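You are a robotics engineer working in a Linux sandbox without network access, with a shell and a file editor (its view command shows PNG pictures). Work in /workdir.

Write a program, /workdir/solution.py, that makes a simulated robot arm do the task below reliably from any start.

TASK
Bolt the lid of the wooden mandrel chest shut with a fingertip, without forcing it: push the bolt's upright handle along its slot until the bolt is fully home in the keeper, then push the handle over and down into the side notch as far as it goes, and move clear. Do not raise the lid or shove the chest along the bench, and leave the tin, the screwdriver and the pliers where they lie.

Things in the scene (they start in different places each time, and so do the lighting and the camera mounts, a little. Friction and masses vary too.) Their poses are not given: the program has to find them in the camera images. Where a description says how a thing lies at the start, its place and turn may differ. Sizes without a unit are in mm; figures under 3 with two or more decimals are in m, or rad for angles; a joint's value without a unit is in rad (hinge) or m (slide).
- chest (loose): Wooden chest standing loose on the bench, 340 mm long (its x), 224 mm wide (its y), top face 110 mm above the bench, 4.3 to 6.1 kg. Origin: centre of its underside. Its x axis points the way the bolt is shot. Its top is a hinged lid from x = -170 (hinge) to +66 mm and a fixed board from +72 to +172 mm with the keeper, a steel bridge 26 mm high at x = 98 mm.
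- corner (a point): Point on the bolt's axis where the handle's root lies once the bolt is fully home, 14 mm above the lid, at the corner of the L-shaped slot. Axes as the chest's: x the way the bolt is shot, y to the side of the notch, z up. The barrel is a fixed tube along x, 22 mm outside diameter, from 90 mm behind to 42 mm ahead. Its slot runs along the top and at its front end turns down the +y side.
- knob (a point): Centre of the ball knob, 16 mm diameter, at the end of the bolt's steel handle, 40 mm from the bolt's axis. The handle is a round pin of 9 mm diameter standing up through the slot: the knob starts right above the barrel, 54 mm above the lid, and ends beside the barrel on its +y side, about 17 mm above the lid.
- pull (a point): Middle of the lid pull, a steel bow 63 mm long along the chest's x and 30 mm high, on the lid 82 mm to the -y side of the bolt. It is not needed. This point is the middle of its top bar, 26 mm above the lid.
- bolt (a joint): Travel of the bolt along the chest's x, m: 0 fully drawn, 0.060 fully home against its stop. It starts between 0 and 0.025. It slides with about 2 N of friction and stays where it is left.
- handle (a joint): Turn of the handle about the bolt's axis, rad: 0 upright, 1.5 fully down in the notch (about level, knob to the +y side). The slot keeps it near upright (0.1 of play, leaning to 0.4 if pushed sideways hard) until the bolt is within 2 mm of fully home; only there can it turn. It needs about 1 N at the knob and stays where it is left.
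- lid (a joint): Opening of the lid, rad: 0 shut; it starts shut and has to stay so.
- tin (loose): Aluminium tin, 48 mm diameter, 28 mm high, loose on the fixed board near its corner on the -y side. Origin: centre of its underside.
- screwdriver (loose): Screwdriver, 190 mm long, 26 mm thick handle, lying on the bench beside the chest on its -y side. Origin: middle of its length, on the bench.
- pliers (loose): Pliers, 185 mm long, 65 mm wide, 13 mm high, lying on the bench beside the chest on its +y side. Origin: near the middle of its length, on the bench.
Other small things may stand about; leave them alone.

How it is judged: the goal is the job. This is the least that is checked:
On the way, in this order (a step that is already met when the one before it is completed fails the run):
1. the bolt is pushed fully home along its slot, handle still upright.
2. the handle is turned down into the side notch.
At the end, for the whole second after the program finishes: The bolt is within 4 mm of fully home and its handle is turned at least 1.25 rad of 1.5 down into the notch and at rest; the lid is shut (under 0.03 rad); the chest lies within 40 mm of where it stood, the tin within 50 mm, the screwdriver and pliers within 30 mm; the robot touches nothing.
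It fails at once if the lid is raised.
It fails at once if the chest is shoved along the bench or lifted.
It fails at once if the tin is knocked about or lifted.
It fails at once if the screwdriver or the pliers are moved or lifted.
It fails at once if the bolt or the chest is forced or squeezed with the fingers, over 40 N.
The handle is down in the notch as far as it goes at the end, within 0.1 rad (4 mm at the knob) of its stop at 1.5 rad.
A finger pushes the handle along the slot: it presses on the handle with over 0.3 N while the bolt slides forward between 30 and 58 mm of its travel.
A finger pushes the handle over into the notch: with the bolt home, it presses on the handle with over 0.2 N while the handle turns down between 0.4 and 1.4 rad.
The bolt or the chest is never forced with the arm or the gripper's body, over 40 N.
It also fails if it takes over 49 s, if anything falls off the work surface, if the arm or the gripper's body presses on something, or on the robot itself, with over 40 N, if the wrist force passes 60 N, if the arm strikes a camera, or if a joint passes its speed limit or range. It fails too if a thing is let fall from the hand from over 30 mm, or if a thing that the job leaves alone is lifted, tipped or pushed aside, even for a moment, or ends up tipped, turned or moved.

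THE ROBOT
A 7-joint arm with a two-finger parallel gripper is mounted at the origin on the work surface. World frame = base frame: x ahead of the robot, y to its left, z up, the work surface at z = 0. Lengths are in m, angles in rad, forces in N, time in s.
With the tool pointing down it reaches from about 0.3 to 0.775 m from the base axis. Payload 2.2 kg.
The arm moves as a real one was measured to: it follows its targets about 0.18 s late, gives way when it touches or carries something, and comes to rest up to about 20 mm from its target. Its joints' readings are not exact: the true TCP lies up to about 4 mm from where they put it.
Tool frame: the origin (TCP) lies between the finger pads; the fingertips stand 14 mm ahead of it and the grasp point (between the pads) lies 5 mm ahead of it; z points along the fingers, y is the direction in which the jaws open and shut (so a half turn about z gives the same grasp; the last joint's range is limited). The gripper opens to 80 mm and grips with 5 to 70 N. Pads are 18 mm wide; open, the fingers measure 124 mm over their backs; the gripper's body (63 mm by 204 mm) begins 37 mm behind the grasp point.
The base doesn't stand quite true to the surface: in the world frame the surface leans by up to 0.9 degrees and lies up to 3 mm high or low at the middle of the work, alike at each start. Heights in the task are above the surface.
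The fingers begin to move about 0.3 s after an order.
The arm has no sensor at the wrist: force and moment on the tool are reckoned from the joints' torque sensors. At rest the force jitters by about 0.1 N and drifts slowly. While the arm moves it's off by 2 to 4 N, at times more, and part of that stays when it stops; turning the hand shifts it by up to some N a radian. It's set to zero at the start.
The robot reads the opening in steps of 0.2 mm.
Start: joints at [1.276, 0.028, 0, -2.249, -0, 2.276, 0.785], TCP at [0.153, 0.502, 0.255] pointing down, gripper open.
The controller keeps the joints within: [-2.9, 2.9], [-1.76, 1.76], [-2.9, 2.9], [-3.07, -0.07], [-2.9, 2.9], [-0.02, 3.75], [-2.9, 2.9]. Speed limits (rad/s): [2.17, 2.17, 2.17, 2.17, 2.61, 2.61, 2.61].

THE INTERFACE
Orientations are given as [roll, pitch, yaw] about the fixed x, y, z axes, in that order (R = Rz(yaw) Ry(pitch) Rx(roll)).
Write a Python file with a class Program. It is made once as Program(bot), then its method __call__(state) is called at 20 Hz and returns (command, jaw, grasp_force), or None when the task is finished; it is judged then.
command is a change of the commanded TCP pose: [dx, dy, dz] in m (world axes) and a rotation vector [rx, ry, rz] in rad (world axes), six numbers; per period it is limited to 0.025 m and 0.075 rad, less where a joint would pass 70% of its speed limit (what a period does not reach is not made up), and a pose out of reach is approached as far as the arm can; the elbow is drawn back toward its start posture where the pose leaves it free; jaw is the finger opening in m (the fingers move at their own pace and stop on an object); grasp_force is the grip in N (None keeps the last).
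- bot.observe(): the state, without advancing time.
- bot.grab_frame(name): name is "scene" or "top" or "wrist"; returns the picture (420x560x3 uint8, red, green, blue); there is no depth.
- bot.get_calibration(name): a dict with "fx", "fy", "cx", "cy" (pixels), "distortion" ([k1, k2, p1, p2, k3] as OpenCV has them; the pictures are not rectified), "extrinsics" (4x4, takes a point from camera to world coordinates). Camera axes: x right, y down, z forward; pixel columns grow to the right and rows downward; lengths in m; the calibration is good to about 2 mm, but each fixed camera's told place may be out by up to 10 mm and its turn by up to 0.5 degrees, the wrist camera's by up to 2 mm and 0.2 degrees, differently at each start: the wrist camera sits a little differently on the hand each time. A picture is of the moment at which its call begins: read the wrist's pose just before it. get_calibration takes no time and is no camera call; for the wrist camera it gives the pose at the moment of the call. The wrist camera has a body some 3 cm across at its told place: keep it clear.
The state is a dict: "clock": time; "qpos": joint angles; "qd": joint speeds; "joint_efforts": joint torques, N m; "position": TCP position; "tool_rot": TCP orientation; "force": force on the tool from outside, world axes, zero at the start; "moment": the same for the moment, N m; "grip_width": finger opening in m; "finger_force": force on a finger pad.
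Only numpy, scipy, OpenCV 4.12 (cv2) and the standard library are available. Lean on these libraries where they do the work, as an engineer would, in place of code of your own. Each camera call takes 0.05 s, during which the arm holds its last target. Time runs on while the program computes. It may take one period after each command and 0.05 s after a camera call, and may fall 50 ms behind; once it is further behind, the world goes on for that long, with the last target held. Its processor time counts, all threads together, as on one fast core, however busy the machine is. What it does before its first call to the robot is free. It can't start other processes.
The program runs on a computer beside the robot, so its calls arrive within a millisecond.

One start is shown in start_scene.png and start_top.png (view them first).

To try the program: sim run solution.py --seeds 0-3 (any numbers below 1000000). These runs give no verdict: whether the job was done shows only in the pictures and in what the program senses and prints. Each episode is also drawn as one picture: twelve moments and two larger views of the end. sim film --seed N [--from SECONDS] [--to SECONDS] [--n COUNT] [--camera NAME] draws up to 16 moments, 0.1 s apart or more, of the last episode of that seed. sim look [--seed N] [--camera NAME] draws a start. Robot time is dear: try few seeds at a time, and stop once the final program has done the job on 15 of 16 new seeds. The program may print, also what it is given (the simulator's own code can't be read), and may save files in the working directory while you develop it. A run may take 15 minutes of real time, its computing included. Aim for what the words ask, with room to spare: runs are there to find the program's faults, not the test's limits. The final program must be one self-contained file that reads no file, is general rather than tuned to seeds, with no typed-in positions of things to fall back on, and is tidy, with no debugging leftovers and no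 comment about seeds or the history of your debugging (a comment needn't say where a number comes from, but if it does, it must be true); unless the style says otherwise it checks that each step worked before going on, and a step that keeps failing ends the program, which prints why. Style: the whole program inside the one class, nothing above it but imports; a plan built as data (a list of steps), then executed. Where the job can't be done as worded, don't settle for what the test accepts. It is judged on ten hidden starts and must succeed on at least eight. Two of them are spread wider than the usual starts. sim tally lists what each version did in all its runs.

View /workdir/start_scene.png

View /workdir/start_top.png

```bash
cd /workdir; ls -la; sim --help; sim run --help; sim look --help; sim film --help; nproc; python3 -c "import cv2,scipy;print(cv2.__version__,scipy.__version__)"
```

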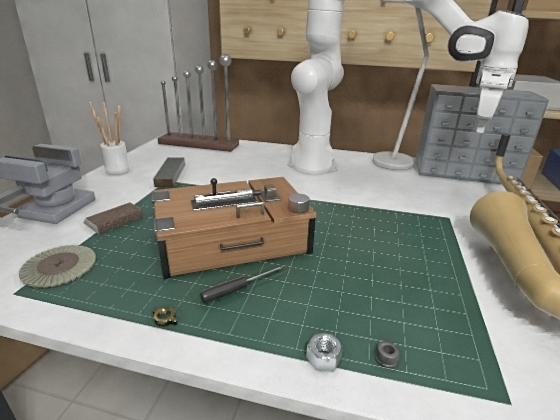

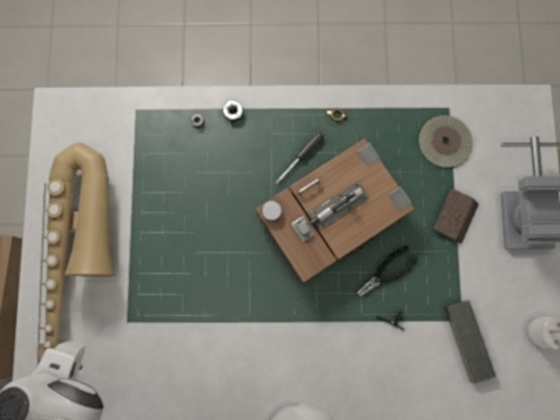

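```text
total 596
drwxr-xr-x  3 agent agent   4096 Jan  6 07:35 .
drwxr-xr-x 23 root  root    4096 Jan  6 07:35 ..
drwxr-xr-x  2 agent agent   4096 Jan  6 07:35 pics
-rw-r--r--  1 agent agent 325540 Jan  1  1970 start_scene.png
-rw-r--r--  1 agent agent 269846 Jan  1  1970 start_top.png
usage: sim [-h] {run,look,film,tally} ...

positional arguments:
  {run,look,film,tally}

options:
  -h, --help            show this help message and exit
usage: sim run [-h] [--seeds SEEDS] [--film] program

positional arguments:
  program

options:
  -h, --help     show this help message and exit
  --seeds SEEDS
  --film
usage: sim look [-h] [--seed SEED] [--camera CAMERA]

options:
  -h, --help       show this help message and exit
  --seed SEED
  --camera CAMERA
usage: sim film [-h] [--seed SEED] [--from START] [--to STOP] [--n N]
                [--camera CAMERA]

options:
  -h, --help       show this help message and exit
  --seed SEED
  --from START
  --to STOP
  --n N
  --camera CAMERA
4
4.12.0 1.16.1
```

```bash
cd /workdir; for s in 0 1 2 3; do sim look --seed $s; done; sim look --seed 1 --camera wrist; ls pics; sim tally
```

```text
picture: /workdir/pics/look_1.png
picture: /workdir/pics/look_2.png
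picture: /workdir/pics/look_3.png
picture: /workdir/pics/look_4.png
picture: /workdir/pics/look_5.png
look_1.png
look_2.png
look_3.png
look_4.png
look_5.png
no runs yet
```

```bash
cd /workdir; python3 -c "
import cv2,numpy as np
ims=[cv2.imread(f'pics/look_{i}.png') for i in range(1,6)]
print([i.shape for i in ims])
"
```

View /workdir/pics/look_1.png

View /workdir/pics/look_5.png

```text
[(420, 560, 3), (420, 560, 3), (420, 560, 3), (420, 560, 3), (420, 560, 3)]
```

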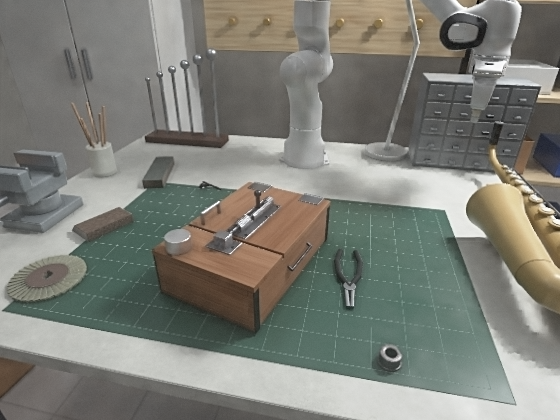

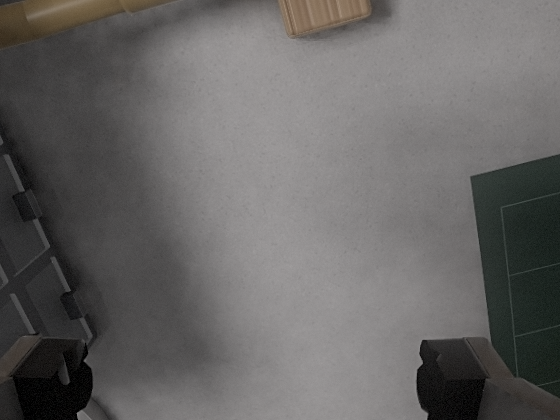

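```bash
cd /workdir; for s in 0 1 2 3 4 5 6 7 8 9 10 11; do sim look --seed $s --camera top; done; python3 -c "
import cv2,numpy as np
ims=[cv2.imread(f'pics/look_{i}.png') for i in range(6,18)]
cv2.imwrite('m.png',np.vstack([np.hstack(ims[i*3:i*3+3]) for i in range(4)]))
"
```

View /workdir/m.png

```text
picture: /workdir/pics/look_6.png
picture: /workdir/pics/look_7.png
picture: /workdir/pics/look_8.png
picture: /workdir/pics/look_9.png
picture: /workdir/pics/look_10.png
picture: /workdir/pics/look_11.png
picture: /workdir/pics/look_12.png
picture: /workdir/pics/look_13.png
picture: /workdir/pics/look_14.png
picture: /workdir/pics/look_15.png
picture: /workdir/pics/look_16.png
picture: /workdir/pics/look_17.png
```

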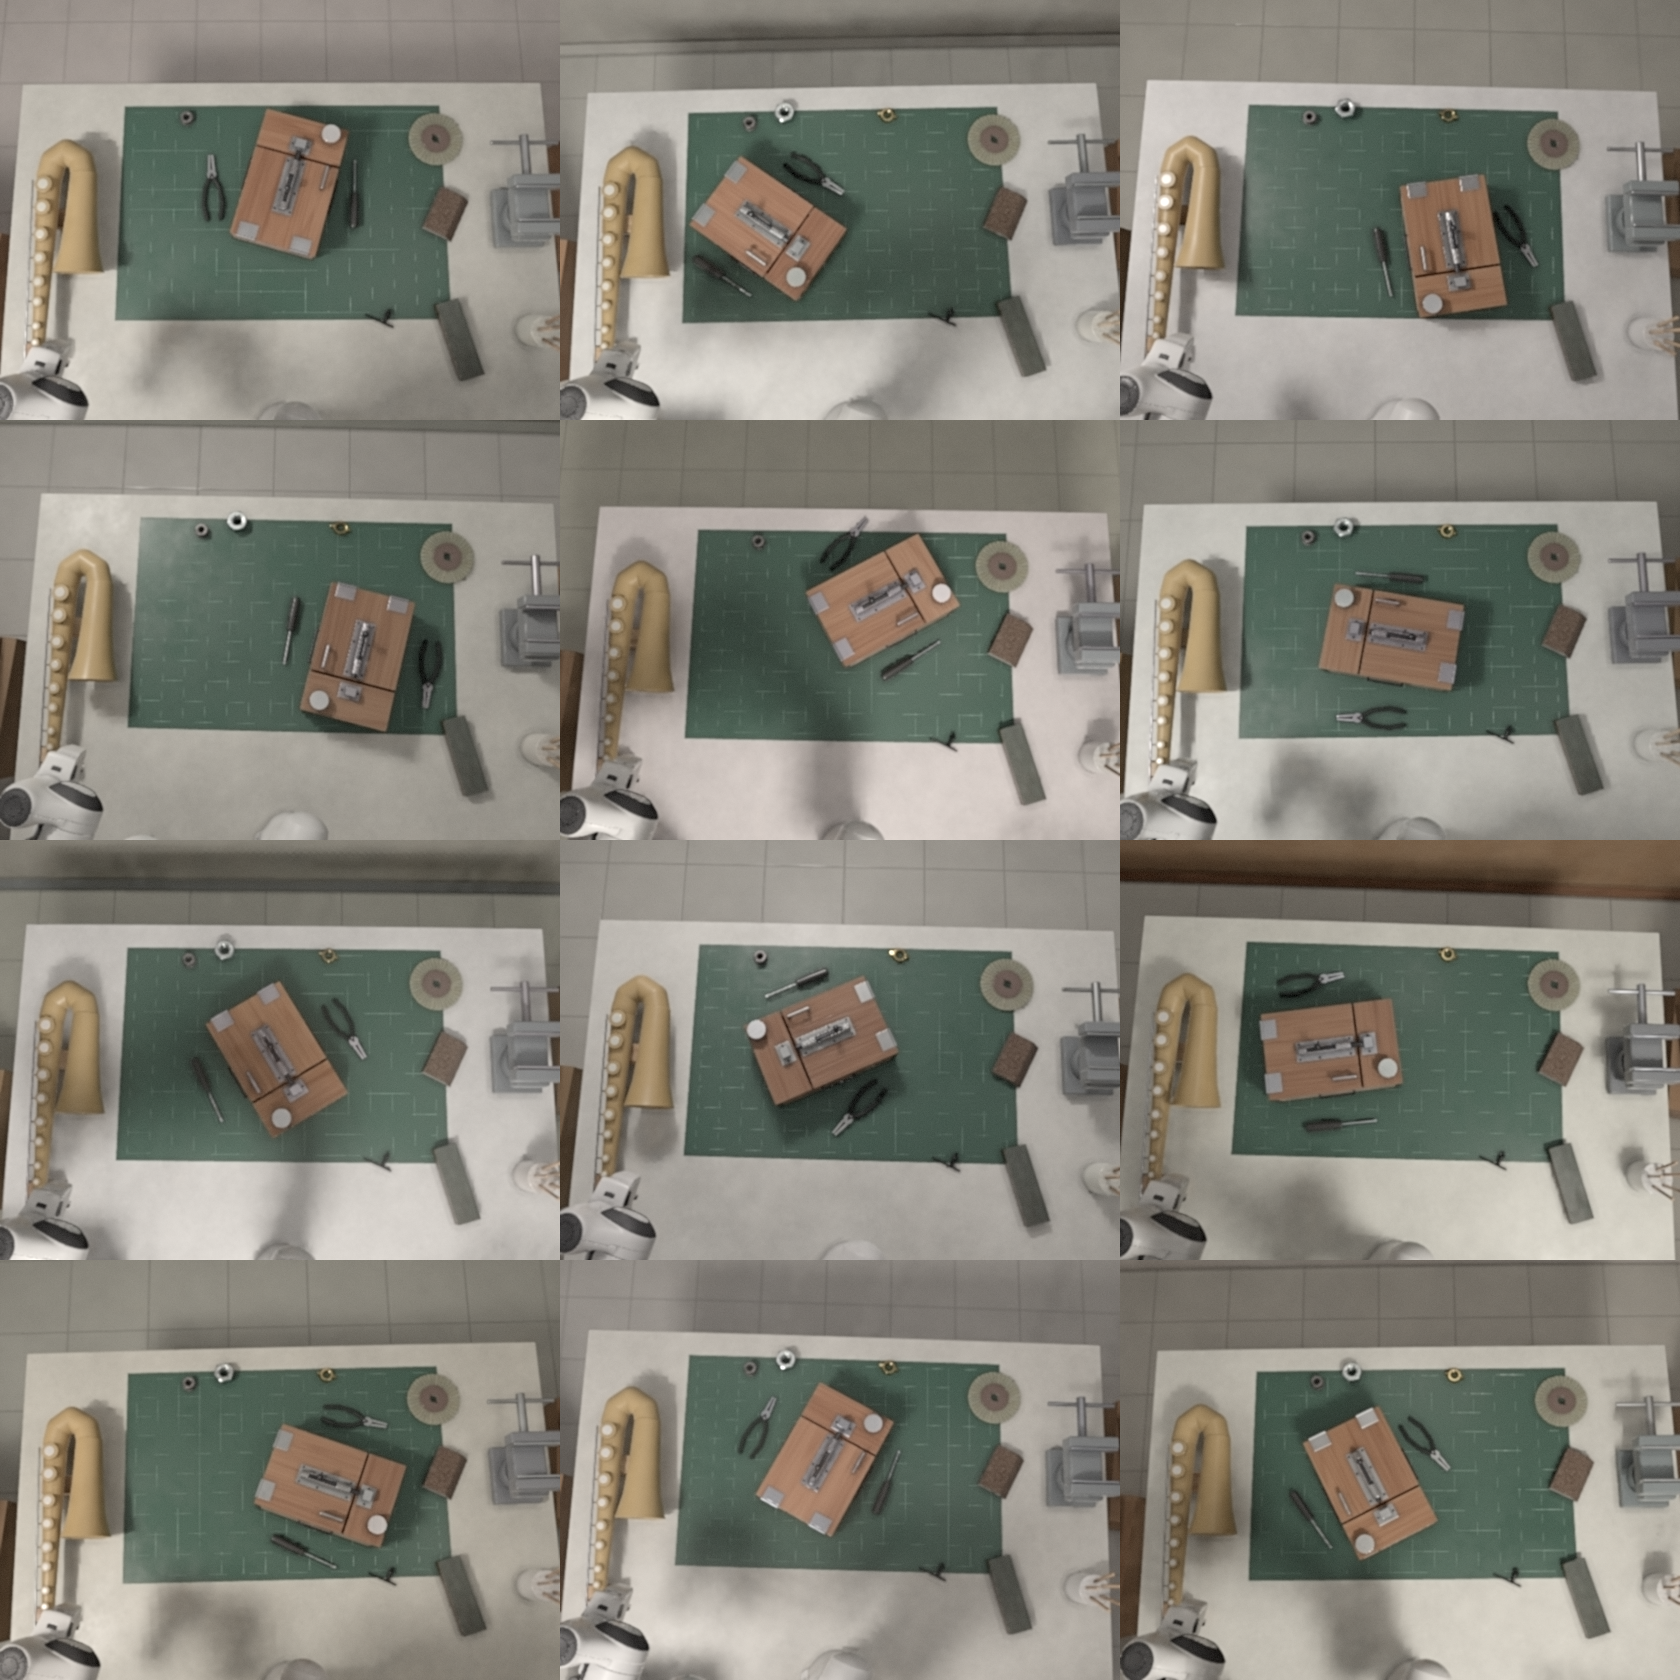

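```bash
cd /workdir; mkdir -p d; cat > dump.py <<'E'
import numpy as np, pickle
class Program:
    def __init__(s,bot):
        s.b=bot
    def __call__(s,st):
        np.set_printoptions(precision=4,suppress=True)
        print(st)
        o={}
        for n in ("top","scene","wrist"):
            o[n]=(s.b.grab_frame(n),s.b.get_calibration(n)); print(n,o[n][1])
        pickle.dump((st,o),open('d/dump.pkl','wb'))
        return None
E
sim run dump.py --seeds 0; ls d pics
```

```text
seed 0: ran (1.45 s)
  peaks (forces smoothed over 0.04 s; joint_speed as a share of its limit): {'wrist_N': 0.03, 'joint_speed': 0.0}
  printed:
    {'clock': 0.0, 'qpos': array([ 1.2759,  0.0324,  0.0001, -2.2493,  0.    ,  2.2766,  0.7854]), 'qd': array([-0.0024, -0.0006, -0.002 ,  0.0003,  0.0011,  0.0039,  0.0005]), 'joint_efforts': array([ -0.185 , -30.0203,  -0.1467,  21.447 ,   0.4766,   2.4439,
             0.029 ]), 'position': array([0.1524, 0.5018, 0.2521]), 'tool_rot': array([-3.1416,  0.0051,  1.276 ]), 'force': array([0., 0., 0.]), 'moment': array([-0.0024, -0.0016, -0.0037]), 'finger_force': 0.0, 'grip_width': 0.08058499999999999}
    top {'fx': 567.1668439643654, 'fy': 567.1668439643654, 'cx': 277.6101132898409, 'cy': 202.60804951955348, 'distortion': array([-0.0291,  0.    ,  0.    ,  0.    ,  0.    ]), 'extrinsics': array([[-0.0102, -0.9856,  0.1686,  0.3391],
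           [-0.9999,  0.0105,  0.001 ,  0.0124],
           [-0.0027, -0.1686, -0.9857,  1.5477],
           [ 0.    ,  0.    ,  0.    ,  1.    ]])}
    scene {'fx': 364.7919138009607, 'fy': 364.7919138009607, 'cx': 279.6756520350727, 'cy': 211.64590034455037, 'distortion': array([-0.0251,  0.    ,  0.    ,  0.    ,  0.    ]), 'extrinsics': array([[-0.2025,  0.4724, -0.8578,  1.265 ],
           [ 0.9792,  0.1108, -0.1701,  0.1662],
           [ 0.0147, -0.8744, -0.485 ,  0.5094],
           [ 0.    ,  0.    ,  0.    ,  1.    ]])}
    wrist {'fx': 459.3153165238689, 'fy': 459.3153165238689, 'cx': 283.66422085675333, 'cy': 209.2987296384861, 'distortion': array([-0.0848,  0.    ,  0.    ,  0.    ,  0.    ]), 'extrinsics': array([[ 0.9568, -0.2738, -0.0975,  0.1798],
           [-0.2906, -0.9038, -0.3141,  0.5676],
           [-0.0021,  0.3289, -0.9444,  0.33  ],
           [ 0.    ,  0.    ,  0.    ,  1.    ]])}
1 run
d:
dump.pkl

pics:
look_1.png
look_10.png
look_11.png
look_12.png
look_13.png
look_14.png
look_15.png
look_16.png
look_17.png
look_2.png
look_3.png
look_4.png
look_5.png
look_6.png
look_7.png
look_8.png
look_9.png
```

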